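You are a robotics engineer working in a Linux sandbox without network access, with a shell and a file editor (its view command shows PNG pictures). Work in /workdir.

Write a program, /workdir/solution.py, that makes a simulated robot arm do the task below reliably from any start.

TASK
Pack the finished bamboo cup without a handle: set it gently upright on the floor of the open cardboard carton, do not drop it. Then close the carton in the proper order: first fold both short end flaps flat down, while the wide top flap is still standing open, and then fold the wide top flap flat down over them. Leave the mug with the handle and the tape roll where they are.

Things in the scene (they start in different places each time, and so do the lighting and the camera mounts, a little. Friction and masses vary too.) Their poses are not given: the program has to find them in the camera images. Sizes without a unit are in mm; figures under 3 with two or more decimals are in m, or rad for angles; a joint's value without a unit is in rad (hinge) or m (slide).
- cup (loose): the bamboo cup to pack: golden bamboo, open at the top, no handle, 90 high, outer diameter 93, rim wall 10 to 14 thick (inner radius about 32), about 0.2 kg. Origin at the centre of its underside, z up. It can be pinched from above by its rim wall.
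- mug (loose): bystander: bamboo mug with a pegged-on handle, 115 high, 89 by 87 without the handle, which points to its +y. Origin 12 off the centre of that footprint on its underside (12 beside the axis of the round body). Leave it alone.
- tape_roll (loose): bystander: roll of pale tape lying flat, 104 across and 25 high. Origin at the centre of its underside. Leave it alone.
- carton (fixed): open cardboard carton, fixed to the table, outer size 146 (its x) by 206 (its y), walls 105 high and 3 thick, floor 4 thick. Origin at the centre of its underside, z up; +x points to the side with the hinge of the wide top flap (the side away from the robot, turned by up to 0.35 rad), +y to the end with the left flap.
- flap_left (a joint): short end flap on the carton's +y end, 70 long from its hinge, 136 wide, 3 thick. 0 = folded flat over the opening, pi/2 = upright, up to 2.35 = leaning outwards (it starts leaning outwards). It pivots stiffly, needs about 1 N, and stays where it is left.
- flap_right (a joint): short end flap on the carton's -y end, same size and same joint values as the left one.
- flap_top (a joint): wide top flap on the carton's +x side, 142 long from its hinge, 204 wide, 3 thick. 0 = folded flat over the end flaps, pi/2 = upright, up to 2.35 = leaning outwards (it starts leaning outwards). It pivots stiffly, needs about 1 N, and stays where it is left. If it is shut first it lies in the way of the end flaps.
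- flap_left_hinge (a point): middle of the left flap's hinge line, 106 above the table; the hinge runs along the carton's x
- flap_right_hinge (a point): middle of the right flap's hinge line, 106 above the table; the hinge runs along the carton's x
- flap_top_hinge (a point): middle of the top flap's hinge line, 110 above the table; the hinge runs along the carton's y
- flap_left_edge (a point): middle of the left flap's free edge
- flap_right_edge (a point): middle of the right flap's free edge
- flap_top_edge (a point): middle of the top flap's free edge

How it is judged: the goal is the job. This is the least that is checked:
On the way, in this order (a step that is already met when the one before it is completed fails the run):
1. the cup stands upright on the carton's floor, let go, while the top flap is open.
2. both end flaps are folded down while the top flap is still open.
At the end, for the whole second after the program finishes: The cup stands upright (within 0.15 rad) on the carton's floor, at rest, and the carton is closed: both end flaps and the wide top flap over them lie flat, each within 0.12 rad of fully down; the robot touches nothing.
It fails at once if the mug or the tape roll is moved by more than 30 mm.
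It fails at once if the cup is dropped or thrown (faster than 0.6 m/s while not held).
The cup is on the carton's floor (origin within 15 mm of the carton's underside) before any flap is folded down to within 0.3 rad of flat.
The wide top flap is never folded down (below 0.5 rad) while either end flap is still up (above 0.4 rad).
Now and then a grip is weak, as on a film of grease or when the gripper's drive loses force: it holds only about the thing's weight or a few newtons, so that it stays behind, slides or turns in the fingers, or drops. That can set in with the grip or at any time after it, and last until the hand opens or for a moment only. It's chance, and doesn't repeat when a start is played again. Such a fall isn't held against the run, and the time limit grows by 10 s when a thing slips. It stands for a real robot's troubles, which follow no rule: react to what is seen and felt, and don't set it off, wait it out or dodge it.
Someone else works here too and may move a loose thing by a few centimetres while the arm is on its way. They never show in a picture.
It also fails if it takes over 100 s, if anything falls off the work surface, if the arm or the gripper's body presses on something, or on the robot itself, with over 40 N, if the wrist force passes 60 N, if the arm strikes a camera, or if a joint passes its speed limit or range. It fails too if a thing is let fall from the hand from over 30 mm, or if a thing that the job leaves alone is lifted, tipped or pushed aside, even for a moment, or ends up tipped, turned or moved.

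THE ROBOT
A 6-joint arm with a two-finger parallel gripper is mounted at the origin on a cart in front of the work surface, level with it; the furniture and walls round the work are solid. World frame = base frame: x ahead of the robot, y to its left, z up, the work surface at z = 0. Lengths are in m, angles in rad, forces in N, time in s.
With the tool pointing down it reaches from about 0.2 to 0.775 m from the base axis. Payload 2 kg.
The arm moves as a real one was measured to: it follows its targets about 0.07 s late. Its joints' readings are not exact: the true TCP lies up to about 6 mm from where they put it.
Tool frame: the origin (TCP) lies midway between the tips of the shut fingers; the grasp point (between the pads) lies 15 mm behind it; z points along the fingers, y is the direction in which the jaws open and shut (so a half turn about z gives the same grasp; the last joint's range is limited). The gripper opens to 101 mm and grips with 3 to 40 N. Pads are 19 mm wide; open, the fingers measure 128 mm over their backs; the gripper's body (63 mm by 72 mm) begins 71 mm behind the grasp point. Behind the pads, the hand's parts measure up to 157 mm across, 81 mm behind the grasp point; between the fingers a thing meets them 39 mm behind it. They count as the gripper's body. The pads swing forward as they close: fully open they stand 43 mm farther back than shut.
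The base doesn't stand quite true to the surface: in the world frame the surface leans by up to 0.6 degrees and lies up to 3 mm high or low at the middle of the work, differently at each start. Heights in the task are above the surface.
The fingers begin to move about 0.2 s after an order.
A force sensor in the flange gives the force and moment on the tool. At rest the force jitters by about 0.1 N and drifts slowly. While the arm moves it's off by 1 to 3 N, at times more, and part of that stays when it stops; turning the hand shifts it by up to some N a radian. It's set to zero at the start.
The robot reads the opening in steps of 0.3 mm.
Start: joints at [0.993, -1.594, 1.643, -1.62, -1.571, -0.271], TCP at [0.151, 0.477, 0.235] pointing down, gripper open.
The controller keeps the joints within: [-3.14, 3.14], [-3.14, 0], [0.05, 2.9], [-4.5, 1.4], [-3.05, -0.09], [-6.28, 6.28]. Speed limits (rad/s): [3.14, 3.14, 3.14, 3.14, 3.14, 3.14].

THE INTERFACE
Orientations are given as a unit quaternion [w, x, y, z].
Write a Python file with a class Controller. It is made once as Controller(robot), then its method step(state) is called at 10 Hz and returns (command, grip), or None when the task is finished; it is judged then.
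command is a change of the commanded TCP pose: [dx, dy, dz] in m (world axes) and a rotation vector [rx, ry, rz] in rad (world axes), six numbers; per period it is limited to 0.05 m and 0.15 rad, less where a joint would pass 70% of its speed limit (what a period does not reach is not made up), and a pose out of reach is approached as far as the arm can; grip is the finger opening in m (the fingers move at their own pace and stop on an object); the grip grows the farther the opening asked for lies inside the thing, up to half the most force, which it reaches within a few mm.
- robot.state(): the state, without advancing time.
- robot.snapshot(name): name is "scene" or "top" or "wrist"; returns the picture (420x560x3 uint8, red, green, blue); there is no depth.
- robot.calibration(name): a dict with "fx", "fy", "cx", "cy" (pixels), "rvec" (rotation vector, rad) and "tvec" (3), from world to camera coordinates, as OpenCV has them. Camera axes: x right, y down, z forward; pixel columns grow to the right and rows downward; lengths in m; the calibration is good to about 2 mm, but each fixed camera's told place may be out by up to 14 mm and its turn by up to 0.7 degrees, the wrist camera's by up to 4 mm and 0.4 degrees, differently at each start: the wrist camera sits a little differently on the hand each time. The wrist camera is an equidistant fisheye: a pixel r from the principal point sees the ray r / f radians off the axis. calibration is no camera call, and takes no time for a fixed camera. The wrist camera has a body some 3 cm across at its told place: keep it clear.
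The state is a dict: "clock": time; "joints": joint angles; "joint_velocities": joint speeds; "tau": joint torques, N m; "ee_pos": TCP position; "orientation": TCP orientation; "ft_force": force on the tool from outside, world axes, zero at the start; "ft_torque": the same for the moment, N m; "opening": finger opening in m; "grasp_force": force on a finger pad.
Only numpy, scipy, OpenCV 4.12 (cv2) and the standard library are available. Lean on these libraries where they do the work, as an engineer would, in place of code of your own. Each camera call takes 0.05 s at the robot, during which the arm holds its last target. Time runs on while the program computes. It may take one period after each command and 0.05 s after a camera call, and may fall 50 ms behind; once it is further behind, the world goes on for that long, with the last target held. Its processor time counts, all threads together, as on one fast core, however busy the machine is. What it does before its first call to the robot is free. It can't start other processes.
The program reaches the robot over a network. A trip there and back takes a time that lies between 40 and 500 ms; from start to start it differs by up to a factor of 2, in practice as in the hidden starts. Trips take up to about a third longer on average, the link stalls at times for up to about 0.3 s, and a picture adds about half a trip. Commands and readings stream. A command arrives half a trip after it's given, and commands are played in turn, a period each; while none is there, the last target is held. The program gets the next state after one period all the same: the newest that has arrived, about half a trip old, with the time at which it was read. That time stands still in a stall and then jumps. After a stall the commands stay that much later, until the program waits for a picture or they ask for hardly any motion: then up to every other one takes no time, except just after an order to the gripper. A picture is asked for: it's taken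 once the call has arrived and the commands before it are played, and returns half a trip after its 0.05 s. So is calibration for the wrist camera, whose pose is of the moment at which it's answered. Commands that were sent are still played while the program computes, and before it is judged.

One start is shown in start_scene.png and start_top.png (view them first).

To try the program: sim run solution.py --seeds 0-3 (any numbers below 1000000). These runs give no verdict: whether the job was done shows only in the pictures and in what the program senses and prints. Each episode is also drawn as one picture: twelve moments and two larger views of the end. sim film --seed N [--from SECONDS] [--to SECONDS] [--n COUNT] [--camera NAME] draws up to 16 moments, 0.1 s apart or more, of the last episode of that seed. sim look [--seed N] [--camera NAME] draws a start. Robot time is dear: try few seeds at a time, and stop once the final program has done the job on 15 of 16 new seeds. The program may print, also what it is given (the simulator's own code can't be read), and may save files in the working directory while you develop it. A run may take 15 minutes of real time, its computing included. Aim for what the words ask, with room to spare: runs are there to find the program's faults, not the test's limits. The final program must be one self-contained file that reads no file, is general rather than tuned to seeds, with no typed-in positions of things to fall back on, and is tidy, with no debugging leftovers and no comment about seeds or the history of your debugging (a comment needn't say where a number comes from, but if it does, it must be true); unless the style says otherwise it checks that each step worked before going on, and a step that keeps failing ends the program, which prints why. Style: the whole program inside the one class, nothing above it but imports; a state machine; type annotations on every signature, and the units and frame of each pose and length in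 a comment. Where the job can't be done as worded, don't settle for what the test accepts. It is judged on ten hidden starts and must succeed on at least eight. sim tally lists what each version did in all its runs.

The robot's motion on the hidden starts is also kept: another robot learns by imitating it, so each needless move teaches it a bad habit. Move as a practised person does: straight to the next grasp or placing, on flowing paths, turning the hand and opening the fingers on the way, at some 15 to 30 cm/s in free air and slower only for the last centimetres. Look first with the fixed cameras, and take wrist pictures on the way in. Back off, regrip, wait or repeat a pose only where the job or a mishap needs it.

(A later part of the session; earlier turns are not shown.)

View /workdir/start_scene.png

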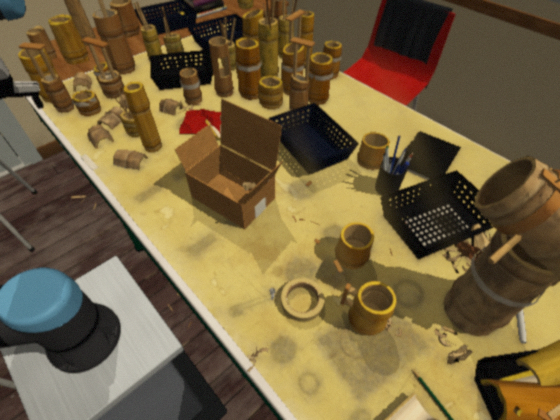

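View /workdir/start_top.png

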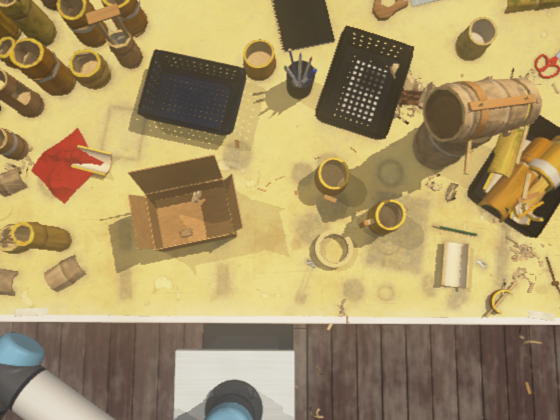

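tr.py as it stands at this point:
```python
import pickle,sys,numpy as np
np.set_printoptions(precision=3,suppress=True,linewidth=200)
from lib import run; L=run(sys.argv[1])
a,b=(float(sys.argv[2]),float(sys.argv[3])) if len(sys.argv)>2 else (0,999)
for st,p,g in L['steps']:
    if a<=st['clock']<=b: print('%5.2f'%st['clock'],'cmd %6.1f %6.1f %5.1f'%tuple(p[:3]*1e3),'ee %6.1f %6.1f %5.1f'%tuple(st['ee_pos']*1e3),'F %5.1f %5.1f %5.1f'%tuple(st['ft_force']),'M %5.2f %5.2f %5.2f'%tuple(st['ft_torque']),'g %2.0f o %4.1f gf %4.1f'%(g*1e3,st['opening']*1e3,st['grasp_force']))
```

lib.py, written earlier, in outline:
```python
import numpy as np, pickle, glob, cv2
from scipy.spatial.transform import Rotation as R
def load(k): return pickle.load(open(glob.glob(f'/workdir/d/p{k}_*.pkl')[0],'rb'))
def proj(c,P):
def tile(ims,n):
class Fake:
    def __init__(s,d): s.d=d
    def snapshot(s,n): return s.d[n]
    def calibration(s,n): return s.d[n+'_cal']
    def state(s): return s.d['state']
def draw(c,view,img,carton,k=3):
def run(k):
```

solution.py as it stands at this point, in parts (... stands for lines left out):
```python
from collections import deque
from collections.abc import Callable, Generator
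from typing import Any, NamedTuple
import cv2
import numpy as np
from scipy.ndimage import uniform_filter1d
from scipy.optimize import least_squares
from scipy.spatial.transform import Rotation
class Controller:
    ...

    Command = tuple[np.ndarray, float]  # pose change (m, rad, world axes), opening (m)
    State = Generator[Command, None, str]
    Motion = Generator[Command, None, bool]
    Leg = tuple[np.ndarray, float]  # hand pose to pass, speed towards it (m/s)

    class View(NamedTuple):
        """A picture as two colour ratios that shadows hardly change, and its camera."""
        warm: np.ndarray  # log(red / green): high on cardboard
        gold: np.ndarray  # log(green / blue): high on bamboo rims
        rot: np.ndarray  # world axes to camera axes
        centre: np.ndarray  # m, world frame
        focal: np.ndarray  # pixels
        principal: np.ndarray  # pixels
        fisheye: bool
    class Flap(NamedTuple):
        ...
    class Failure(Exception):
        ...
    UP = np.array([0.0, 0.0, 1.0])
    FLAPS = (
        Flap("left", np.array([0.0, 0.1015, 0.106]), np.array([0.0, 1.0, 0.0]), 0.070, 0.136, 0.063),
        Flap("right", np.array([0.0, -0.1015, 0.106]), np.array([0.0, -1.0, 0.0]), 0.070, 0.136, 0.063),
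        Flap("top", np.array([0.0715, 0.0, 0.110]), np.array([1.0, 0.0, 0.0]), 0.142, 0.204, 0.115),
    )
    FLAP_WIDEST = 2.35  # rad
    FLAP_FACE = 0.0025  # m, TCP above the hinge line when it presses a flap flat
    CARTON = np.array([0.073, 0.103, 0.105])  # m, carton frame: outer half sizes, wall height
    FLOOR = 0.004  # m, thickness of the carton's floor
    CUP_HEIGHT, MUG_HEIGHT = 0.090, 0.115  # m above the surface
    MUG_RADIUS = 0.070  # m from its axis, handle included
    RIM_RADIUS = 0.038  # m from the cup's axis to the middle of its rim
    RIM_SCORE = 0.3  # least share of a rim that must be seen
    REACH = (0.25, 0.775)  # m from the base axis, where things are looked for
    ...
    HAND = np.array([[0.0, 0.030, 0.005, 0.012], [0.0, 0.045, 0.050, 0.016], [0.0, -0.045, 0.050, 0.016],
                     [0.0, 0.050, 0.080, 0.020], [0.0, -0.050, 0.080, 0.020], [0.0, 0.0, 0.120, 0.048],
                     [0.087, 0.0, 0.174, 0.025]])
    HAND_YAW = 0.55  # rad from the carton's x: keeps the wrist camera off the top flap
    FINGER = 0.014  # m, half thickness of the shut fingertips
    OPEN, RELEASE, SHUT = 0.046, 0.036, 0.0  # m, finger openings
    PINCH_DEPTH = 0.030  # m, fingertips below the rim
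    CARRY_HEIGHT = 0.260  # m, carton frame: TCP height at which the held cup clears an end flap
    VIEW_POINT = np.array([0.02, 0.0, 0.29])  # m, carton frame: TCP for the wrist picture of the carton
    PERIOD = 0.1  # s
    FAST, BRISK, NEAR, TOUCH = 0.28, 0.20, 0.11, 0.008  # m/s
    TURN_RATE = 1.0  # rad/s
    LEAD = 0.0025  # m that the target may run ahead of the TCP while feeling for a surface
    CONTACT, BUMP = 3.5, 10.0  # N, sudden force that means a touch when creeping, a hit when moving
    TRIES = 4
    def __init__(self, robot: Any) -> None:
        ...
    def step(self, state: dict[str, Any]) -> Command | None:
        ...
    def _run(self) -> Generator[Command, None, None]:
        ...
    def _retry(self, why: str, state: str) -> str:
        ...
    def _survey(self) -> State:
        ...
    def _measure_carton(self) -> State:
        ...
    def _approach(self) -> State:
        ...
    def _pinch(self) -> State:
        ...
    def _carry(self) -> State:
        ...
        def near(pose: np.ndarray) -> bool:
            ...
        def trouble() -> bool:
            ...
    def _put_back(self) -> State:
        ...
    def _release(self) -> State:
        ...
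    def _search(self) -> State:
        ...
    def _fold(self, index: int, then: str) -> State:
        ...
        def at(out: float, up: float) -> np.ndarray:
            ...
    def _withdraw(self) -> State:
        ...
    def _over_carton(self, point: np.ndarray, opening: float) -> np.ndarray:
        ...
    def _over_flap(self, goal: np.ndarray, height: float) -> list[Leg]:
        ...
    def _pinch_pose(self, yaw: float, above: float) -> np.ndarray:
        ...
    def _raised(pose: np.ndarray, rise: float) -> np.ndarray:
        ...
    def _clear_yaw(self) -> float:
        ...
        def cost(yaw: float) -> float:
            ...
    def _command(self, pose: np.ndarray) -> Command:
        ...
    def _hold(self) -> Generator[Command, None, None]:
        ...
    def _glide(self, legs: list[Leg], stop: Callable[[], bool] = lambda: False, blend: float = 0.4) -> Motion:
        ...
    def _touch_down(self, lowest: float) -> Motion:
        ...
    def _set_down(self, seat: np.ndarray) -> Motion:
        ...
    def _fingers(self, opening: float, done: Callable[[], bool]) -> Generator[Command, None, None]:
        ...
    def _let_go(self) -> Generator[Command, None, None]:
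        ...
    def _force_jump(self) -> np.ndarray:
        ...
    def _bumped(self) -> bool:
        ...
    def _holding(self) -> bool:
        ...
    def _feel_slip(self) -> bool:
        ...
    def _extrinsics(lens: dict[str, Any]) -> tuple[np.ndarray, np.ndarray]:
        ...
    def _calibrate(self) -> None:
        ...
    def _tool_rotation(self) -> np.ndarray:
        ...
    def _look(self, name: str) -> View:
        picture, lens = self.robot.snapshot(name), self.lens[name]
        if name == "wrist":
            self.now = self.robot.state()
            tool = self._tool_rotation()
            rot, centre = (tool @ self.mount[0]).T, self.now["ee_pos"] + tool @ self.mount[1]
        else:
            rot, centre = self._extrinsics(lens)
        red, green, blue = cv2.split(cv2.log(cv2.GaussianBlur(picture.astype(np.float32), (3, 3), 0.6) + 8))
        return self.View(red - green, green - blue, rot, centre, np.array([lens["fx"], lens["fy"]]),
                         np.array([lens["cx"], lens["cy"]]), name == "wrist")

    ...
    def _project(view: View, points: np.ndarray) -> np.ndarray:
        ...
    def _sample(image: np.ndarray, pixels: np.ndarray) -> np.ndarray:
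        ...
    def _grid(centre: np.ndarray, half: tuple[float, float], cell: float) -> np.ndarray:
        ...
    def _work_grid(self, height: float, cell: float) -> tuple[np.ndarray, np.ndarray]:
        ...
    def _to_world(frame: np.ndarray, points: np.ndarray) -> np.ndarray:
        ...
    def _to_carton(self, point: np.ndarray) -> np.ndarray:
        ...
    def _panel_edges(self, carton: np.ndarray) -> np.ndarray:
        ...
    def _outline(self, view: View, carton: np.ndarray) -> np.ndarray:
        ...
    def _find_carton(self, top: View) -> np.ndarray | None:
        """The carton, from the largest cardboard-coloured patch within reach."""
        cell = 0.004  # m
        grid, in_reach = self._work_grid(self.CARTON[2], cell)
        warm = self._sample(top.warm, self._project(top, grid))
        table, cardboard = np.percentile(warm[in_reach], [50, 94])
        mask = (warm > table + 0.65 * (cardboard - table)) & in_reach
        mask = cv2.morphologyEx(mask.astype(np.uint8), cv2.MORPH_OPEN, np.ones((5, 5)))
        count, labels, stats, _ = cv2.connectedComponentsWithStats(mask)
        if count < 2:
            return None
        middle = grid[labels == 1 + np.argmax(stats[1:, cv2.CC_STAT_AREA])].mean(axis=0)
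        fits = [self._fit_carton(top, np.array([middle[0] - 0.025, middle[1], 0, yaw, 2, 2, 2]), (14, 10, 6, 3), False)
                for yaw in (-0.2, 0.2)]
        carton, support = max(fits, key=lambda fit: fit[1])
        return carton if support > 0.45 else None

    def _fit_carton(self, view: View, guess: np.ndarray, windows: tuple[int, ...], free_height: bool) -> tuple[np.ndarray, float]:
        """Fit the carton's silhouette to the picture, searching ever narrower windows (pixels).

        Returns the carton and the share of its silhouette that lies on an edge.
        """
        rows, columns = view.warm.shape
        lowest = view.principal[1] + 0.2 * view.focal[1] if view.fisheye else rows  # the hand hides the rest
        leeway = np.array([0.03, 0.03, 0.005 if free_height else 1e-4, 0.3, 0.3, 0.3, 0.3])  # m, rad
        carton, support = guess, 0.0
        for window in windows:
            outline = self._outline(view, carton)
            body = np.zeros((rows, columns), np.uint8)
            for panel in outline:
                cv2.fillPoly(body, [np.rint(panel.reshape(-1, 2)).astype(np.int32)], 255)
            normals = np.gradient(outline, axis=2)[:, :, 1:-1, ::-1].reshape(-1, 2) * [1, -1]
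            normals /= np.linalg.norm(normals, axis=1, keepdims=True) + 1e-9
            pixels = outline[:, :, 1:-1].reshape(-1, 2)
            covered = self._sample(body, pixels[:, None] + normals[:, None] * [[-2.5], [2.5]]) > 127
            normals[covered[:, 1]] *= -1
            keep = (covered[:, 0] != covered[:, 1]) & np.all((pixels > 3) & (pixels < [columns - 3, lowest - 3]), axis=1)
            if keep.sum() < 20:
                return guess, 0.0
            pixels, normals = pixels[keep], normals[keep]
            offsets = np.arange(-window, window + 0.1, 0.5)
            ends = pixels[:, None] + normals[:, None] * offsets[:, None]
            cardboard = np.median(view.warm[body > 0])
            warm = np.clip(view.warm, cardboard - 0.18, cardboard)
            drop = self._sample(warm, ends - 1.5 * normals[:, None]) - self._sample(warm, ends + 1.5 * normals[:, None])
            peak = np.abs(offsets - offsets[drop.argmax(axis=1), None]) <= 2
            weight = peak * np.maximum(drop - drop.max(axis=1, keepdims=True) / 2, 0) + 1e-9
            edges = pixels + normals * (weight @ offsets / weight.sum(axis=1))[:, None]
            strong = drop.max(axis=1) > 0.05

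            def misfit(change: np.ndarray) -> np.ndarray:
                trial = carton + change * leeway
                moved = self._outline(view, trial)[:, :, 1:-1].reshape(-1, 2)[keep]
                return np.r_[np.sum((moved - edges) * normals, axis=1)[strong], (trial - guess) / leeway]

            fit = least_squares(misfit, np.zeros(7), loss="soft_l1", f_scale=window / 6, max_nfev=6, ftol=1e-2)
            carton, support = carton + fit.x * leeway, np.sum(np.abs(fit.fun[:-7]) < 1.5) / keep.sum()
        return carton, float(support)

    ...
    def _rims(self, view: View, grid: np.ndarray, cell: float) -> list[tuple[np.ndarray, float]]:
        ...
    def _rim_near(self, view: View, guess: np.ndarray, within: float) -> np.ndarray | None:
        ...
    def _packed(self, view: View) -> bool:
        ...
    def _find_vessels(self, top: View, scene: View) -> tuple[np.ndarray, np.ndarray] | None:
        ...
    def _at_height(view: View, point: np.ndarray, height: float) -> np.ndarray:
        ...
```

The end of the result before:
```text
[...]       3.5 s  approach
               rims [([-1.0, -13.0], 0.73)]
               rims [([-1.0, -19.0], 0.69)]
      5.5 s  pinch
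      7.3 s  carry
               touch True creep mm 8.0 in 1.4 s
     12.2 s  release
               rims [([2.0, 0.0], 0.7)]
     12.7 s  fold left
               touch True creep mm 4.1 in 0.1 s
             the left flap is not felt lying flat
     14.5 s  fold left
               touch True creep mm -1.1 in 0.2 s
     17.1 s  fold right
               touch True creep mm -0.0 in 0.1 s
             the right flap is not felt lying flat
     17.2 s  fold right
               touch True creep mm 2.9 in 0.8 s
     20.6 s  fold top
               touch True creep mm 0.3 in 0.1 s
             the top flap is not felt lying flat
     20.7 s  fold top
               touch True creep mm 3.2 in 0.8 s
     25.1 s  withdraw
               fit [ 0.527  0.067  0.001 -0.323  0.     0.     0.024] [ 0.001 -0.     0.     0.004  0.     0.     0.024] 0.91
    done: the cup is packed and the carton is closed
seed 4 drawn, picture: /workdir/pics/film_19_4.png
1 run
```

```bash
cd /workdir; python3 tr.py 2 6.6 10.3; echo; python3 tr.py 2 12.5 13.8; echo;  python3 tr.py 4 13.5 17.5; for k in 0 3 4; do python3 tr.py $k 6.5 12 | awk '{printf "%s/%s ", $(NF-2), $NF}'; echo; done;  python3 tr.py 2 18 24 | awk '{printf "%s/%s ", $(NF-2), $NF}'
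python3 -c "
from lib import *
ims=[]
for k in (0,3,4):
  c,V=views(k); W=[v for v in V if v[0]=='wrist']
  ims+=[draw(c,W[0][1],W[0][2],W[1][4],1.2),draw(c,W[-2][1],W[-2][2],W[-2][4],1.2),draw(c,W[-1][1],W[-1][2],W[-1][4],1.2)]
cv2.imwrite('m.png',tile(ims,3))"
```

View /workdir/m.png

```text
 6.64 cmd  593.9 -222.5  57.3 ee  593.9 -222.5  57.3 F  -1.5  -1.0   0.3 M  0.00 -0.01 -0.03 g  0 o 46.1 gf  0.0
 6.74 cmd  593.9 -222.5  57.3 ee  593.9 -222.5  57.3 F  -1.3  -1.0   0.3 M  0.01 -0.00 -0.02 g  0 o 46.1 gf  0.0
 6.84 cmd  593.9 -222.5  57.3 ee  593.9 -222.5  57.3 F  -1.2  -0.9   0.1 M  0.00 -0.01 -0.03 g  0 o 35.6 gf  0.0
 6.94 cmd  593.9 -222.5  57.3 ee  593.9 -222.5  57.3 F  -1.2  -0.9   0.2 M  0.01 -0.01 -0.02 g  0 o 23.1 gf  0.0
 7.04 cmd  593.9 -222.5  57.3 ee  593.9 -222.5  57.4 F  -2.7   1.1   0.4 M  0.85  0.61 -0.11 g  0 o 10.5 gf 10.3
 7.14 cmd  593.9 -222.5  59.3 ee  593.9 -222.5  57.3 F  -0.8  -1.0  -0.1 M  0.10 -0.10 -0.03 g  0 o  8.8 gf 18.7
 7.24 cmd  593.9 -222.5  66.0 ee  593.9 -222.5  57.3 F  -1.9  -1.5   1.1 M -0.08  0.14 -0.10 g  0 o  8.8 gf 14.9
 7.34 cmd  593.9 -222.5  66.0 ee  593.8 -222.5  58.0 F  -2.1  -0.7  -0.6 M  0.09  0.00 -0.02 g  0 o  9.5 gf  6.2
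 7.43 cmd  593.9 -222.5  66.0 ee  593.8 -222.5  61.0 F  -1.1  -2.0  -0.5 M -0.08 -0.06 -0.03 g  0 o  9.5 gf  4.2
 7.54 cmd  593.9 -222.5  65.2 ee  594.1 -222.6  66.0 F  -1.3  -1.2   0.0 M  0.09  0.01 -0.02 g  0 o  9.2 gf  5.0
 7.63 cmd  593.9 -222.5  64.4 ee  594.0 -222.6  66.1 F  -1.2  -1.4   0.1 M  0.04 -0.04 -0.03 g  0 o  9.2 gf  5.0
 7.74 cmd  593.9 -222.5  63.6 ee  594.0 -222.6  65.8 F  -1.3  -1.3   0.5 M  0.06 -0.00 -0.02 g  0 o  9.2 gf  5.2
 7.84 cmd  593.9 -222.5  62.8 ee  594.0 -222.5  65.0 F  -1.8  -1.4   0.4 M  0.08  0.01 -0.03 g  0 o  9.2 gf  5.8
 7.94 cmd  593.9 -222.5  62.0 ee  594.0 -222.5  64.2 F  -1.4  -1.2   1.0 M  0.11  0.02 -0.02 g  0 o  9.2 gf  6.4
 8.03 cmd  593.9 -222.5  61.2 ee  594.0 -222.5  63.5 F  -1.3  -0.9   1.3 M  0.12  0.03 -0.02 g  0 o  9.2 gf  6.1
 8.14 cmd  593.9 -222.5  60.4 ee  594.0 -222.5  62.6 F  -1.4  -0.8   1.5 M  0.13  0.03 -0.02 g  0 o  9.2 gf  5.9
 8.23 cmd  593.9 -222.5  59.6 ee  594.0 -222.5  61.9 F  -1.5  -0.8   1.3 M  0.13  0.03 -0.02 g  0 o  9.2 gf  5.8
 8.33 cmd  593.9 -222.5  58.8 ee  594.0 -222.5  61.1 F  -1.4  -0.9   1.0 M  0.16  0.04 -0.02 g  0 o  9.2 gf  5.8
 8.44 cmd  593.9 -222.5  58.0 ee  594.0 -222.5  60.2 F  -0.7  -1.2   1.1 M  0.17  0.05 -0.01 g  0 o  9.5 gf  5.8
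 8.54 cmd  593.9 -222.5  57.2 ee  594.0 -222.5  59.4 F  -1.0  -0.7   1.1 M  0.19  0.05 -0.02 g  0 o  9.5 gf  5.8
 8.64 cmd  593.9 -222.5  56.4 ee  594.0 -222.5  58.6 F  -1.1  -1.4   1.2 M  0.21  0.05 -0.02 g  0 o  9.5 gf  5.8
 8.74 cmd  593.9 -222.5  55.6 ee  594.0 -222.5  57.8 F  -1.0  -0.7   0.8 M  0.23  0.06 -0.02 g  0 o  9.5 gf  5.8
 8.84 cmd  593.9 -222.5  54.8 ee  594.0 -222.5  57.0 F  -1.3  -0.9   1.6 M  0.24  0.07 -0.02 g  0 o  9.5 gf  5.8
 8.94 cmd  593.9 -222.5  54.0 ee  594.0 -222.5  56.2 F  -1.2  -0.5   1.1 M  0.26  0.07 -0.01 g  0 o  9.5 gf  5.8
 9.04 cmd  593.9 -222.5  53.2 ee  594.0 -222.4  55.4 F  -1.3  -0.7   1.3 M  0.26  0.08 -0.02 g  0 o  9.5 gf  5.8
 9.13 cmd  593.9 -222.5  52.4 ee  593.9 -222.4  54.6 F  -1.4  -0.7   1.0 M  0.29  0.08 -0.02 g  0 o  9.8 gf  5.8
 9.24 cmd  593.9 -222.5  51.6 ee  594.0 -222.4  53.8 F  -1.3  -0.4   0.9 M  0.31  0.08 -0.02 g  0 o  9.8 gf  5.8
 9.33 cmd  593.9 -222.5  50.8 ee  594.0 -222.4  53.0 F  -1.3  -0.6   1.2 M  0.28  0.08 -0.02 g  0 o  9.8 gf  5.8
 9.44 cmd  593.9 -222.5  50.0 ee  594.0 -222.4  52.2 F  -1.2  -0.6   1.5 M  0.30  0.08 -0.02 g  0 o  9.8 gf  5.8
 9.54 cmd  593.9 -222.5  49.3 ee  594.0 -222.4  51.4 F  -1.6  -0.9   1.1 M  0.30  0.07 -0.02 g  0 o  9.8 gf  5.8
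 9.64 cmd  593.9 -222.5  49.3 ee  594.0 -222.4  50.6 F  -1.2  -0.8   1.8 M  0.27  0.07 -0.02 g  0 o  9.8 gf  5.9
 9.74 cmd  593.9 -222.5  49.3 ee  593.9 -222.4  49.8 F  -1.1  -0.5   1.3 M  0.29  0.08 -0.02 g 46 o  9.8 gf  5.8
 9.84 cmd  593.9 -222.5  49.3 ee  593.9 -222.4  49.4 F  -1.6  -0.5   1.4 M  0.29  0.07 -0.03 g 46 o  9.8 gf  5.8
 9.94 cmd  593.9 -222.5  49.3 ee  594.0 -222.4  49.4 F  -1.6  -0.6   1.3 M  0.28  0.08 -0.03 g 46 o  9.8 gf  5.8
10.04 cmd  593.9 -222.5  49.3 ee  593.9 -222.4  49.4 F  -1.7  -0.2   1.2 M  0.28  0.09 -0.02 g 46 o  9.8 gf  5.8
10.14 cmd  593.4 -222.7  52.6 ee  593.9 -222.5  49.4 F  -1.3  -0.9   0.1 M  0.01 -0.00 -0.03 g 46 o 20.3 gf  0.0
10.24 cmd  592.0 -223.1  62.4 ee  593.9 -222.5  49.4 F  -1.2  -1.0   0.3 M  0.02 -0.01 -0.03 g 46 o 32.9 gf  0.0

12.55 cmd  595.9 -224.5  57.3 ee  595.9 -224.5  57.4 F  -1.0  -1.4   0.1 M  0.01 -0.01 -0.02 g  0 o 36.6 gf  0.0
12.66 cmd  595.9 -224.5  57.3 ee  595.9 -224.5  57.3 F  -1.1  -1.2   0.3 M  0.01 -0.01 -0.01 g  0 o 23.1 gf  0.0
12.76 cmd  595.9 -224.5  57.3 ee  595.9 -224.5  57.3 F  -0.3  -3.0   1.0 M -0.50 -0.15 -0.06 g  0 o 10.5 gf  3.6
12.85 cmd  595.9 -224.5  59.4 ee  595.9 -224.5  57.3 F  -1.4  -0.9  -0.1 M  0.15 -0.03 -0.02 g  0 o  8.5 gf 20.5
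12.95 cmd  595.9 -224.5  66.1 ee  595.9 -224.4  57.3 F  -1.3  -1.2  -0.2 M  0.14 -0.00 -0.02 g  0 o  8.5 gf 20.5
13.06 cmd  595.9 -224.5  66.1 ee  595.9 -224.5  58.0 F  -1.1  -1.5  -0.4 M -0.07  0.03 -0.04 g  0 o  9.2 gf  9.3
13.16 cmd  595.9 -224.5  66.1 ee  595.7 -224.4  61.5 F  -0.6  -1.6  -0.8 M -0.07  0.00 -0.03 g  0 o  9.2 gf  6.8
13.25 cmd  595.9 -224.5  65.3 ee  596.1 -224.6  66.0 F  -1.6  -0.5   0.6 M  0.09  0.11 -0.02 g  0 o  8.8 gf  7.8
13.36 cmd  595.9 -224.5  64.5 ee  596.0 -224.6  66.2 F  -1.4  -1.2   0.4 M  0.01  0.06 -0.03 g  0 o  8.8 gf  7.7
13.45 cmd  595.9 -224.5  63.7 ee  596.0 -224.6  66.0 F  -1.9  -1.2   1.1 M  0.07  0.13 -0.03 g  0 o  8.8 gf  7.9
13.56 cmd  595.9 -224.5  62.9 ee  596.0 -224.6  65.1 F  -1.7  -0.9   1.3 M  0.10  0.12 -0.02 g  0 o  8.8 gf  8.6
13.65 cmd  595.9 -224.5  62.1 ee  596.0 -224.5  64.4 F  -1.3  -0.7   1.6 M  0.14  0.15 -0.01 g  0 o  8.8 gf  9.2
13.76 cmd  595.9 -224.5  61.3 ee  596.0 -224.5  63.5 F  -1.4  -0.9   1.3 M  0.19  0.17 -0.02 g  0 o  8.8 gf  9.9

13.58 cmd  573.7  207.7 175.0 ee  552.3  150.5 171.5 F  -1.1   3.4  -0.5 M  0.07  0.02 -0.03 g  0 o 15.3 gf  0.0
13.69 cmd  579.6  225.0 168.4 ee  562.9  175.5 176.2 F  -0.4   4.4   0.8 M  0.10 -0.02 -0.02 g  0 o  5.8 gf  0.0
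13.79 cmd  583.2  235.7 157.2 ee  571.3  199.6 175.8 F  -0.3   2.2   0.1 M  0.19 -0.06 -0.02 g  0 o  0.3 gf  0.0
13.89 cmd  583.5  236.6 146.2 ee  577.9  219.3 170.8 F   1.0   4.2   0.2 M  0.21 -0.05 -0.02 g  0 o -0.0 gf  0.0
13.98 cmd  580.9  228.9 138.9 ee  581.9  231.4 161.9 F  -0.2   4.5   1.8 M  0.14 -0.01 -0.02 g  0 o -0.0 gf  0.0
14.08 cmd  576.9  216.9 138.5 ee  583.4  236.4 150.7 F   1.2   5.2  -0.0 M  0.14 -0.02 -0.02 g  0 o -0.0 gf  0.0
14.18 cmd  571.4  200.6 143.6 ee  581.9  232.2 141.7 F   0.5   3.8   0.5 M  0.15 -0.03 -0.03 g  0 o -0.0 gf  0.0
14.29 cmd  565.4  183.1 147.2 ee  578.1  221.0 138.3 F  -0.1   4.0  -1.3 M  0.36 -0.15 -0.03 g  0 o -0.0 gf  0.7
14.38 cmd  574.6  208.8 143.1 ee  574.6  208.8 142.7 F   1.2  12.6  15.1 M  2.67 -0.48 -0.02 g  0 o -0.0 gf  5.7
14.49 cmd  573.8  206.5 144.6 ee  567.8  189.4 146.4 F  -2.0  -1.6   2.2 M -0.39  0.12 -0.01 g  0 o -0.0 gf  0.5
14.59 cmd  571.1  198.7 149.8 ee  572.0  199.5 145.3 F   0.6   4.0   1.5 M  0.34 -0.24 -0.02 g  0 o -0.0 gf  0.0
14.68 cmd  566.5  185.4 158.5 ee  573.9  207.4 143.9 F   0.2   4.2  -0.5 M  0.24 -0.04 -0.02 g  0 o -0.0 gf  0.0
14.79 cmd  560.3  167.4 170.7 ee  571.9  201.5 147.8 F   0.4   3.7  -0.6 M  0.21 -0.06 -0.02 g  0 o -0.0 gf  0.0
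14.88 cmd  556.2  155.6 182.2 ee  568.3  191.0 154.6 F   1.2   4.3  -1.7 M  0.15 -0.03 -0.02 g  0 o -0.0 gf  0.0
14.98 cmd  556.2  155.7 190.0 ee  562.9  175.0 165.5 F  -0.4   5.5  -0.8 M  0.40 -0.09 -0.03 g  0 o -0.0 gf  0.4
15.09 cmd  560.3  167.9 194.2 ee  557.7  159.5 178.4 F  -1.5   1.6  -1.4 M -0.11  0.11 -0.03 g  0 o -0.0 gf  0.0
15.19 cmd  568.2  191.4 194.9 ee  556.4  155.6 187.6 F  -0.4   2.0  -0.8 M -0.11  0.12 -0.02 g  0 o -0.0 gf  0.0
15.28 cmd  575.8  213.9 192.3 ee  558.8  162.7 192.7 F  -0.2   1.7   0.5 M  0.03  0.03 -0.02 g  0 o -0.0 gf  0.0
15.39 cmd  581.2  229.8 184.7 ee  565.9  183.3 195.1 F   1.2   1.5   0.5 M  0.06  0.03 -0.03 g  0 o -0.0 gf  0.0
15.49 cmd  584.4  239.3 172.2 ee  573.5  206.2 193.4 F   0.1   4.6   0.6 M  0.19 -0.04 -0.02 g  0 o -0.0 gf  0.0
15.58 cmd  585.3  241.8 155.5 ee  579.2  223.2 188.0 F  -0.2   3.2   0.4 M  0.12  0.02 -0.02 g  0 o -0.0 gf  0.0
15.69 cmd  583.9  237.6 142.6 ee  583.5  236.3 176.4 F  -0.9   3.8   1.4 M  0.22 -0.04 -0.03 g  0 o -0.0 gf  0.0
15.78 cmd  581.1  229.3 136.6 ee  585.1  240.9 162.5 F  -0.1   2.9   0.4 M  0.12 -0.02 -0.03 g  0 o -0.0 gf  0.0
15.89 cmd  576.8  216.7 137.4 ee  584.3  239.1 146.7 F   0.5   3.2   0.0 M  0.19 -0.06 -0.02 g  0 o -0.0 gf  0.0
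15.99 cmd  571.2  200.1 143.4 ee  581.8  232.1 138.3 F   0.1   3.5  -0.5 M  0.19 -0.06 -0.03 g  0 o -0.0 gf  0.0
16.08 cmd  565.3  182.7 147.2 ee  578.4  221.9 136.8 F  -0.7   3.3  -0.7 M  0.14 -0.03 -0.03 g  0 o -0.0 gf  0.0
16.19 cmd  559.6  165.8 146.2 ee  573.0  205.6 141.2 F  -1.2   3.9  -0.4 M  0.13 -0.00 -0.03 g  0 o -0.0 gf  0.0
16.28 cmd  554.2  149.9 139.8 ee  567.9  189.9 145.7 F  -0.6   4.0  -0.1 M  0.10  0.01 -0.03 g  0 o -0.0 gf  0.0
16.39 cmd  549.0  134.5 130.1 ee  561.7  171.4 146.7 F  -0.1   3.7   0.3 M  0.15 -0.03 -0.02 g  0 o -0.0 gf  0.5
16.49 cmd  544.5  121.3 120.3 ee  556.3  155.4 142.1 F  -0.2   4.1   0.6 M  0.59 -0.18 -0.03 g  0 o -0.0 gf  0.6
16.58 cmd  541.3  112.0 113.3 ee  551.4  141.0 134.4 F   1.4   1.5  -0.7 M  0.51 -0.16 -0.02 g  0 o -0.0 gf  0.5
16.68 cmd  539.3  105.8 109.7 ee  546.5  126.9 124.5 F   1.3   3.2   0.7 M  0.35 -0.09 -0.02 g  0 o -0.0 gf  0.3
16.79 cmd  538.6  103.8 108.4 ee  542.4  115.1 115.7 F  -0.2   3.6   0.9 M  0.20 -0.05 -0.02 g  0 o -0.0 gf  0.2
16.88 cmd  538.6  103.8 108.4 ee  540.1  108.4 111.2 F  -0.2   4.7   0.6 M  0.21 -0.03 -0.03 g  0 o -0.0 gf  0.2
16.99 cmd  539.1  104.9 109.5 ee  539.1  104.9 109.1 F   0.2  10.5   7.6 M  2.41 -0.11 -0.04 g  0 o  0.0 gf  3.6
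17.09 cmd  539.1  104.7 109.5 ee  539.1  104.7 109.1 F   0.8  11.5   7.5 M  2.68 -0.25 -0.05 g  0 o  0.0 gf  3.6
17.19 cmd  539.1  104.6 112.3 ee  539.1  104.9 109.5 F  -0.2   4.2   1.0 M  0.30  0.07 -0.04 g  0 o  0.0 gf  0.3
17.29 cmd  537.9  101.0 119.9 ee  539.2  104.8 109.6 F  -0.1   3.5   0.2 M  0.11  0.01 -0.02 g  0 o -0.0 gf  0.0
17.39 cmd  534.8   92.1 131.4 ee  539.0  104.6 111.4 F   0.6   3.8   0.0 M  0.17 -0.05 -0.02 g  0 o -0.0 gf  0.0
17.49 cmd  529.9   77.7 146.7 ee  538.1  102.2 117.2 F   1.0   4.3  -0.7 M  0.22 -0.07 -0.02 g  0 o -0.0 gf  0.0
31.5/0.0 18.6/0.0 8.5/17.6 8.5/17.5 8.5/17.4 8.5/17.4 8.5/17.5 8.5/17.5 8.5/17.5 8.5/17.5 8.5/17.5 8.5/17.5 8.5/17.5 8.5/17.4 8.5/17.4 8.5/17.4 8.5/17.4 8.5/17.4 8.5/17.4 8.5/17.4 8.5/17.5 8.5/17.5 8.5/17.5 8.5/17.5 8.5/17.5 8.5/17.5 8.5/17.5 8.5/17.5 8.5/17.5 8.5/17.5 8.5/17.5 8.5/17.5 8.5/17.5 8.5/17.5 8.5/17.5 8.5/17.5 8.5/17.5 8.5/17.5 8.5/17.5 8.5/17.5 8.5/17.5 8.5/17.5 8.5/17.5 8.5/17.5 8.5/17.5 8.5/17.5 8.5/17.5 8.5/17.5 8.5/17.5 8.5/18.1 8.5/18.9 8.5/17.8 8.5/17.7 10.5/0.3 
46.1/0.0 46.1/0.0 45.4/0.0 33.6/0.0 21.0/0.0 9.2/16.8 9.2/20.4 9.2/20.3 9.2/20.1 9.2/20.1 9.2/20.1 9.2/20.1 9.2/20.1 9.2/20.1 9.2/20.1 9.2/20.1 9.2/20.1 9.2/20.1 9.2/20.1 9.2/20.1 9.2/20.1 9.2/20.1 9.2/20.1 9.2/20.1 9.2/20.1 9.2/20.1 9.2/20.1 9.2/20.1 9.2/20.1 9.2/20.1 9.2/20.1 9.2/20.1 9.2/20.1 9.2/20.1 9.2/20.1 9.2/20.1 9.2/20.1 9.2/20.1 9.2/20.1 9.2/20.1 9.2/20.1 9.2/20.1 9.2/20.1 9.2/20.1 9.2/20.1 9.2/20.1 9.2/20.1 9.2/20.1 9.2/20.1 9.2/20.1 9.2/20.1 9.2/20.1 9.2/20.1 9.2/20.1 9.2/20.1 
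46.1/0.0 46.1/0.0 46.1/0.0 46.1/0.0 44.1/0.0 31.5/0.0 18.6/0.0 9.5/16.1 9.5/16.6 9.5/16.6 9.5/16.7 9.5/16.7 9.5/16.7 9.5/16.7 9.5/16.7 9.5/16.7 9.5/16.7 9.5/16.6 9.5/16.6 9.5/16.6 9.5/16.6 9.5/16.6 9.5/16.6 9.5/16.6 9.5/16.6 9.5/16.6 9.5/16.6 9.5/16.6 9.5/16.6 9.5/16.7 9.5/16.6 9.5/16.6 9.5/16.6 9.5/16.6 9.5/16.6 9.5/16.6 9.5/16.6 9.5/16.6 9.5/16.6 9.5/16.7 9.5/16.7 9.5/16.7 9.5/16.7 9.5/16.7 9.5/16.7 9.5/16.7 9.5/16.7 9.5/16.7 9.5/16.7 9.5/16.7 9.5/16.7 9.5/16.7 9.5/16.7 9.5/16.7 9.5/16.7 
46.1/0.0 46.1/0.0 46.1/0.0 36.6/0.0 23.1/0.0 10.5/5.2 8.5/19.8 8.5/19.8 8.5/19.7 8.5/19.7 8.5/19.7 8.5/19.7 8.5/19.8 8.5/19.8 8.5/19.8 8.5/19.7 8.5/19.7 8.5/19.7 8.5/19.7 8.5/19.7 8.5/19.7 8.5/19.7 8.5/19.7 8.5/19.7 8.5/19.7 8.5/19.7 8.5/19.7 8.5/19.7 8.5/19.7 8.5/19.7 8.5/19.7 8.5/19.7 8.5/19.7 8.5/19.7 8.5/19.7 8.5/19.7 8.5/19.7 8.5/19.7 8.5/19.7 8.5/19.7 8.5/19.7 8.5/19.7 8.5/19.7 8.5/19.7 8.5/19.7 8.5/19.7 8.5/19.8 8.5/19.8 8.5/19.8 8.5/19.8 8.5/19.8 8.5/19.8 8.5/19.8 8.5/20.1 8.5/21.1 8.5/20.2 8.5/19.6 8.5/19.6 19.0/0.0
```

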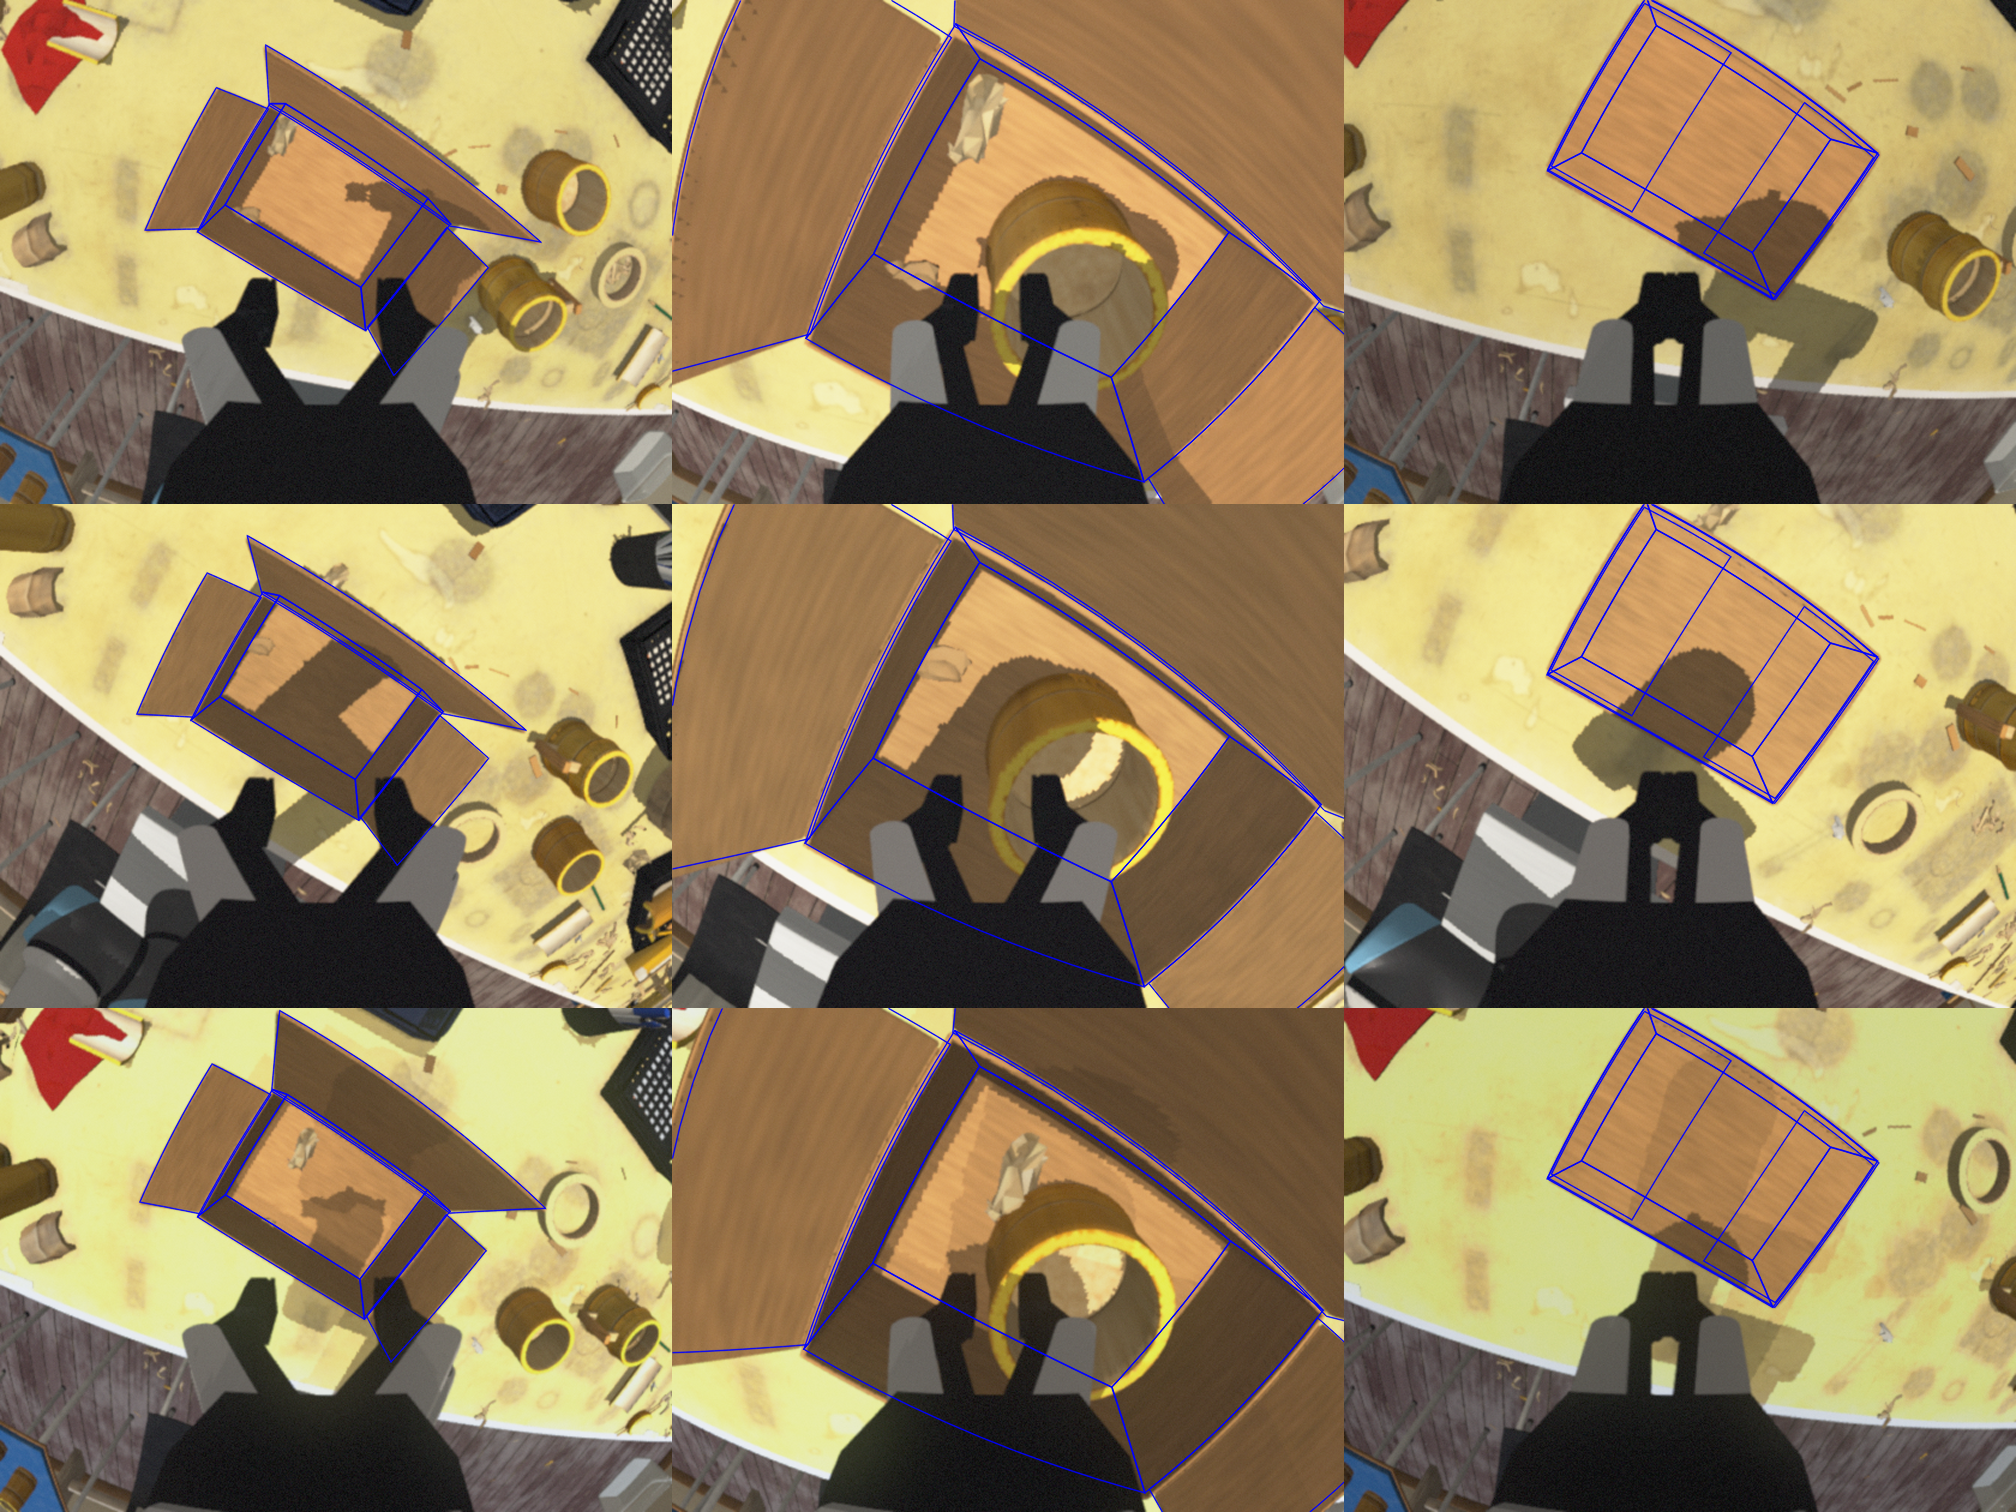

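```bash
cd /workdir; python3 tr.py 2 4.6 5.2;python3 tr.py 3 4.1 5.2; cat > t5.py <<'E'
from lib import *; import sys,time
np.set_printoptions(precision=3,suppress=True,linewidth=200)
for k in sys.argv[1:]:
  c,V=views(k); W=[v for v in V if v[0]=='wrist']; truth=W[-1][4][2]
  g=c._find_carton(V[0][1])
  t=time.process_time();a,s=c._fit_carton(W[0][1],g,(30,16,8,4,3),True);t=time.process_time()-t
  b,s2=c._fit_carton(W[0][1],a,(8,4,3,3),True)
  b2,s2=c._fit_carton(W[0][1],b,(8,4,3,3),True)
  e,s3=c._fit_carton(W[-1][1],W[-1][4],(16,8,4,3),True)
  print(k,'zerr mm %.1f %.1f %.1f'%tuple(1e3*(x[2]-truth) for x in (a,b,b2)),a[4:],b2[4:],'%.2f %.2f'%(s,s2),'| end z %.1f top %.3f s %.2f'%(1e3*(e[2]-truth),e[6],s3),round(t,3))
E
python3 t5.py 0 2 3 4; python3 -c "
from lib import *
c,V=views(4); W=[v for v in V if v[0]=='wrist']
a=draw(c,W[0][1],W[0][2],W[1][4],4)[120:1300,420:1900]
cv2.imwrite('m.png',a)"
```

View /workdir/m.png

```text
 4.62 cmd  525.8 -184.7 152.0 ee  474.1 -142.7 184.6 F  -2.1  -2.1   1.2 M  0.01  0.00 -0.03 g 46 o 46.1 gf  0.0
 4.72 cmd  543.0 -198.6 141.3 ee  493.5 -158.4 172.4 F  -0.7  -1.1   0.9 M  0.02 -0.01 -0.02 g 46 o 46.1 gf  0.0
 4.83 cmd  555.3 -208.6 133.6 ee  513.0 -174.1 160.3 F  -1.1   0.4  -0.4 M  0.01 -0.01 -0.03 g 46 o 46.1 gf  0.0
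 4.92 cmd  562.7 -214.6 129.0 ee  531.5 -189.2 148.5 F  -2.5  -1.6  -0.6 M -0.01 -0.04 -0.02 g 46 o 46.1 gf  0.0
 5.03 cmd  565.3 -216.7 127.3 ee  546.9 -201.8 138.7 F  -1.5  -1.5  -1.1 M -0.03 -0.06 -0.03 g 46 o 46.1 gf  0.0
 5.12 cmd  567.3 -217.1 126.3 ee  557.6 -210.5 131.8 F  -1.1  -2.1  -0.7 M -0.02 -0.06 -0.03 g 46 o 46.1 gf  0.0
 4.12 cmd  461.1 -190.5 188.9 ee  460.8 -125.4 212.2 F   1.3  -1.0  -0.2 M  0.00 -0.01 -0.00 g 46 o 46.1 gf  0.0
 4.22 cmd  461.7 -216.7 180.0 ee  460.6 -151.2 202.5 F   2.8  -0.7  -0.3 M  0.00 -0.01 -0.01 g 46 o 46.1 gf  0.0
 4.32 cmd  462.3 -243.0 171.1 ee  461.0 -177.4 193.4 F   1.3  -0.8  -0.2 M -0.00 -0.02  0.00 g 46 o 46.1 gf  0.0
 4.42 cmd  462.9 -269.2 162.2 ee  461.6 -203.6 184.5 F   0.7   0.4  -0.0 M  0.00 -0.02 -0.01 g 46 o 46.1 gf  0.0
 4.52 cmd  463.6 -295.4 153.2 ee  462.3 -229.8 175.6 F   0.0   0.4  -0.9 M -0.00 -0.01 -0.00 g 46 o 46.1 gf  0.0
 4.62 cmd  464.2 -321.6 144.3 ee  462.8 -256.0 166.7 F   0.3  -0.4  -0.8 M  0.01 -0.02 -0.00 g 46 o 46.1 gf  0.0
 4.72 cmd  464.7 -344.8 136.5 ee  463.5 -282.3 157.8 F   0.8   0.6  -0.8 M  0.00 -0.02 -0.01 g 46 o 46.1 gf  0.0
 4.82 cmd  465.1 -361.4 130.9 ee  464.1 -308.5 148.9 F  -0.1   0.3  -1.0 M  0.01 -0.01 -0.00 g 46 o 46.1 gf  0.0
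 4.92 cmd  465.3 -371.4 127.5 ee  464.6 -333.2 140.4 F   0.3  -0.1  -1.4 M -0.03 -0.01 -0.01 g 46 o 46.1 gf  0.0
 5.02 cmd  465.4 -374.9 126.3 ee  464.9 -353.1 133.6 F   1.2  -0.8  -1.0 M -0.04  0.00 -0.01 g 46 o 46.1 gf  0.0
 5.12 cmd  465.0 -372.9 125.2 ee  465.1 -366.4 128.9 F   1.1  -1.4  -0.5 M -0.04 -0.00 -0.00 g 46 o 46.1 gf  0.0
0 zerr mm 0.7 0.7 0.7 [2.1   1.961 1.859] [2.1   1.96  1.859] 0.94 0.93 | end z 7.9 top -0.004 s 0.97 0.036
2 zerr mm -0.8 -0.8 -0.9 [2.173 2.008 1.787] [2.173 2.009 1.787] 0.89 0.89 | end z 7.4 top -0.003 s 0.97 0.038
3 zerr mm 1.2 1.1 1.1 [2.144 2.199 1.811] [2.144 2.203 1.812] 0.93 0.93 | end z 9.2 top -0.008 s 0.99 0.03
4 zerr mm -7.0 -7.1 -7.1 [2.309 1.923 1.919] [2.309 1.926 1.919] 0.85 0.85 | end z 3.1 top -0.006 s 0.90 0.035
```

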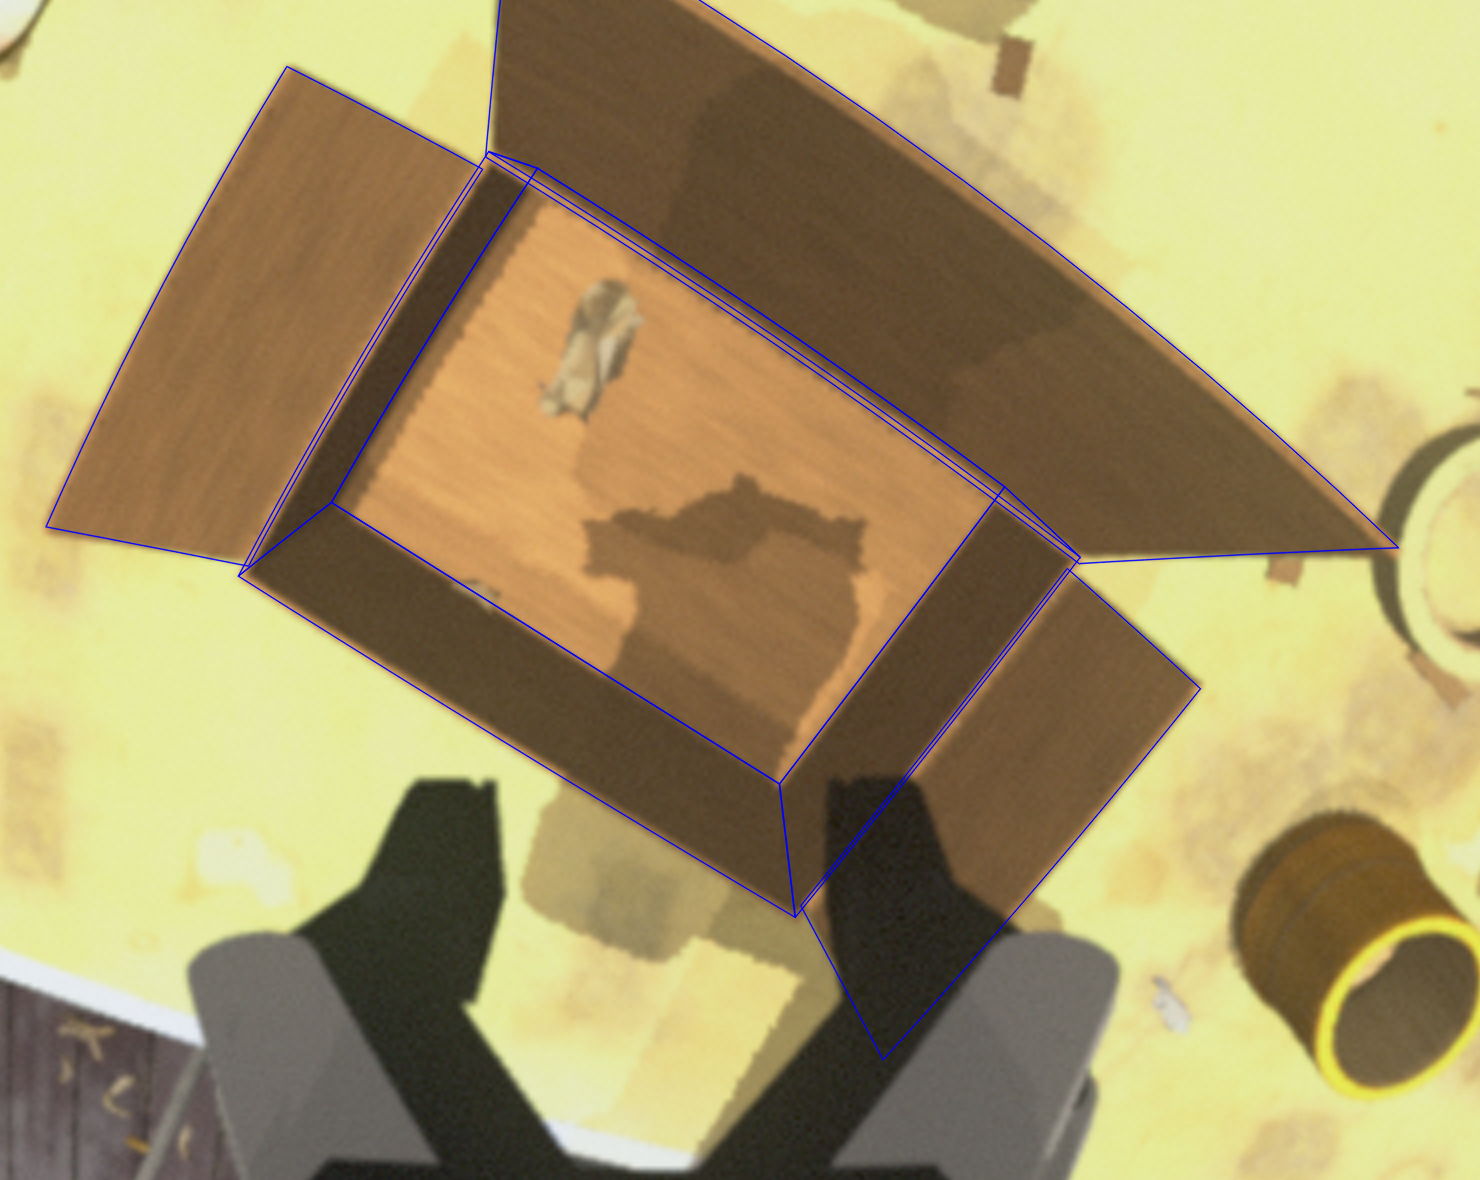

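```bash
cd /workdir; python3 - <<'E'
s=open('solution.py').read()
s=s.replace('''"""A picture as two colour ratios that shadows hardly change, and its camera."""
''','''"""A picture, as brightness and two colour ratios that shadows hardly change, and its camera."""
        green: np.ndarray  # 0 to 1
''')
s=s.replace('''        red, green, blue = cv2.split(cv2.log(cv2.GaussianBlur(picture.astype(np.float32), (3, 3), 0.6) + 8))
        return self.View(red - green, green - blue, rot, centre, np.array([lens["fx"], lens["fy"]]),
                         np.array([lens["cx"], lens["cy"]]), name == "wrist")
''','''        red, green, blue = cv2.split(cv2.GaussianBlur(picture.astype(np.float32), (3, 3), 0.6) + 8)
        return self.View(green / 263, np.log(red / green), np.log(green / blue), rot, centre,
                         np.array([lens["fx"], lens["fy"]]), np.array([lens["cx"], lens["cy"]]), name == "wrist")
''')
s=s.replace('''            warm = np.clip(view.warm, cardboard - 0.18, cardboard)
            drop = self._sample(warm, ends - 1.5 * normals[:, None]) - self._sample(warm, ends + 1.5 * normals[:, None])
''','''            image = np.clip(view.warm, cardboard - 0.18, cardboard) if window > 3 else -0.4 * view.green
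            drop = self._sample(image, ends - 1.5 * normals[:, None]) - self._sample(image, ends + 1.5 * normals[:, None])
''')
s=s.replace("(14, 10, 6, 3), False","(14, 10, 6, 4), False")
open('solution.py','w').write(s)
E
python3 t5.py 0 2 3 4;  python3 -c "
from lib import *
c,V=views(1); W=[v for v in V if v[0]=='wrist']
print(c._fit_carton(W[0][1],W[1][4],(8,4,3,3),True)[0][2]-(.1071-.1085))"
```

```text
0 zerr mm 1.8 1.9 1.9 [2.091 1.894 1.853] [2.089 1.882 1.853] 0.85 0.86 | end z 9.4 top -0.007 s 0.86 0.053
2 zerr mm -3.7 -2.7 -2.6 [2.156 2.083 1.788] [2.154 2.059 1.786] 0.74 0.75 | end z 8.6 top -0.001 s 0.89 0.042
3 zerr mm 2.0 1.8 1.8 [2.119 2.193 1.811] [2.12  2.196 1.81 ] 0.85 0.86 | end z 10.5 top -0.019 s 0.88 0.024
4 zerr mm -4.6 -4.7 -4.7 [2.291 1.908 1.907] [2.292 1.91  1.907] 0.99 0.98 | end z 5.5 top -0.003 s 0.96 0.031
-0.0006941253650473204
```

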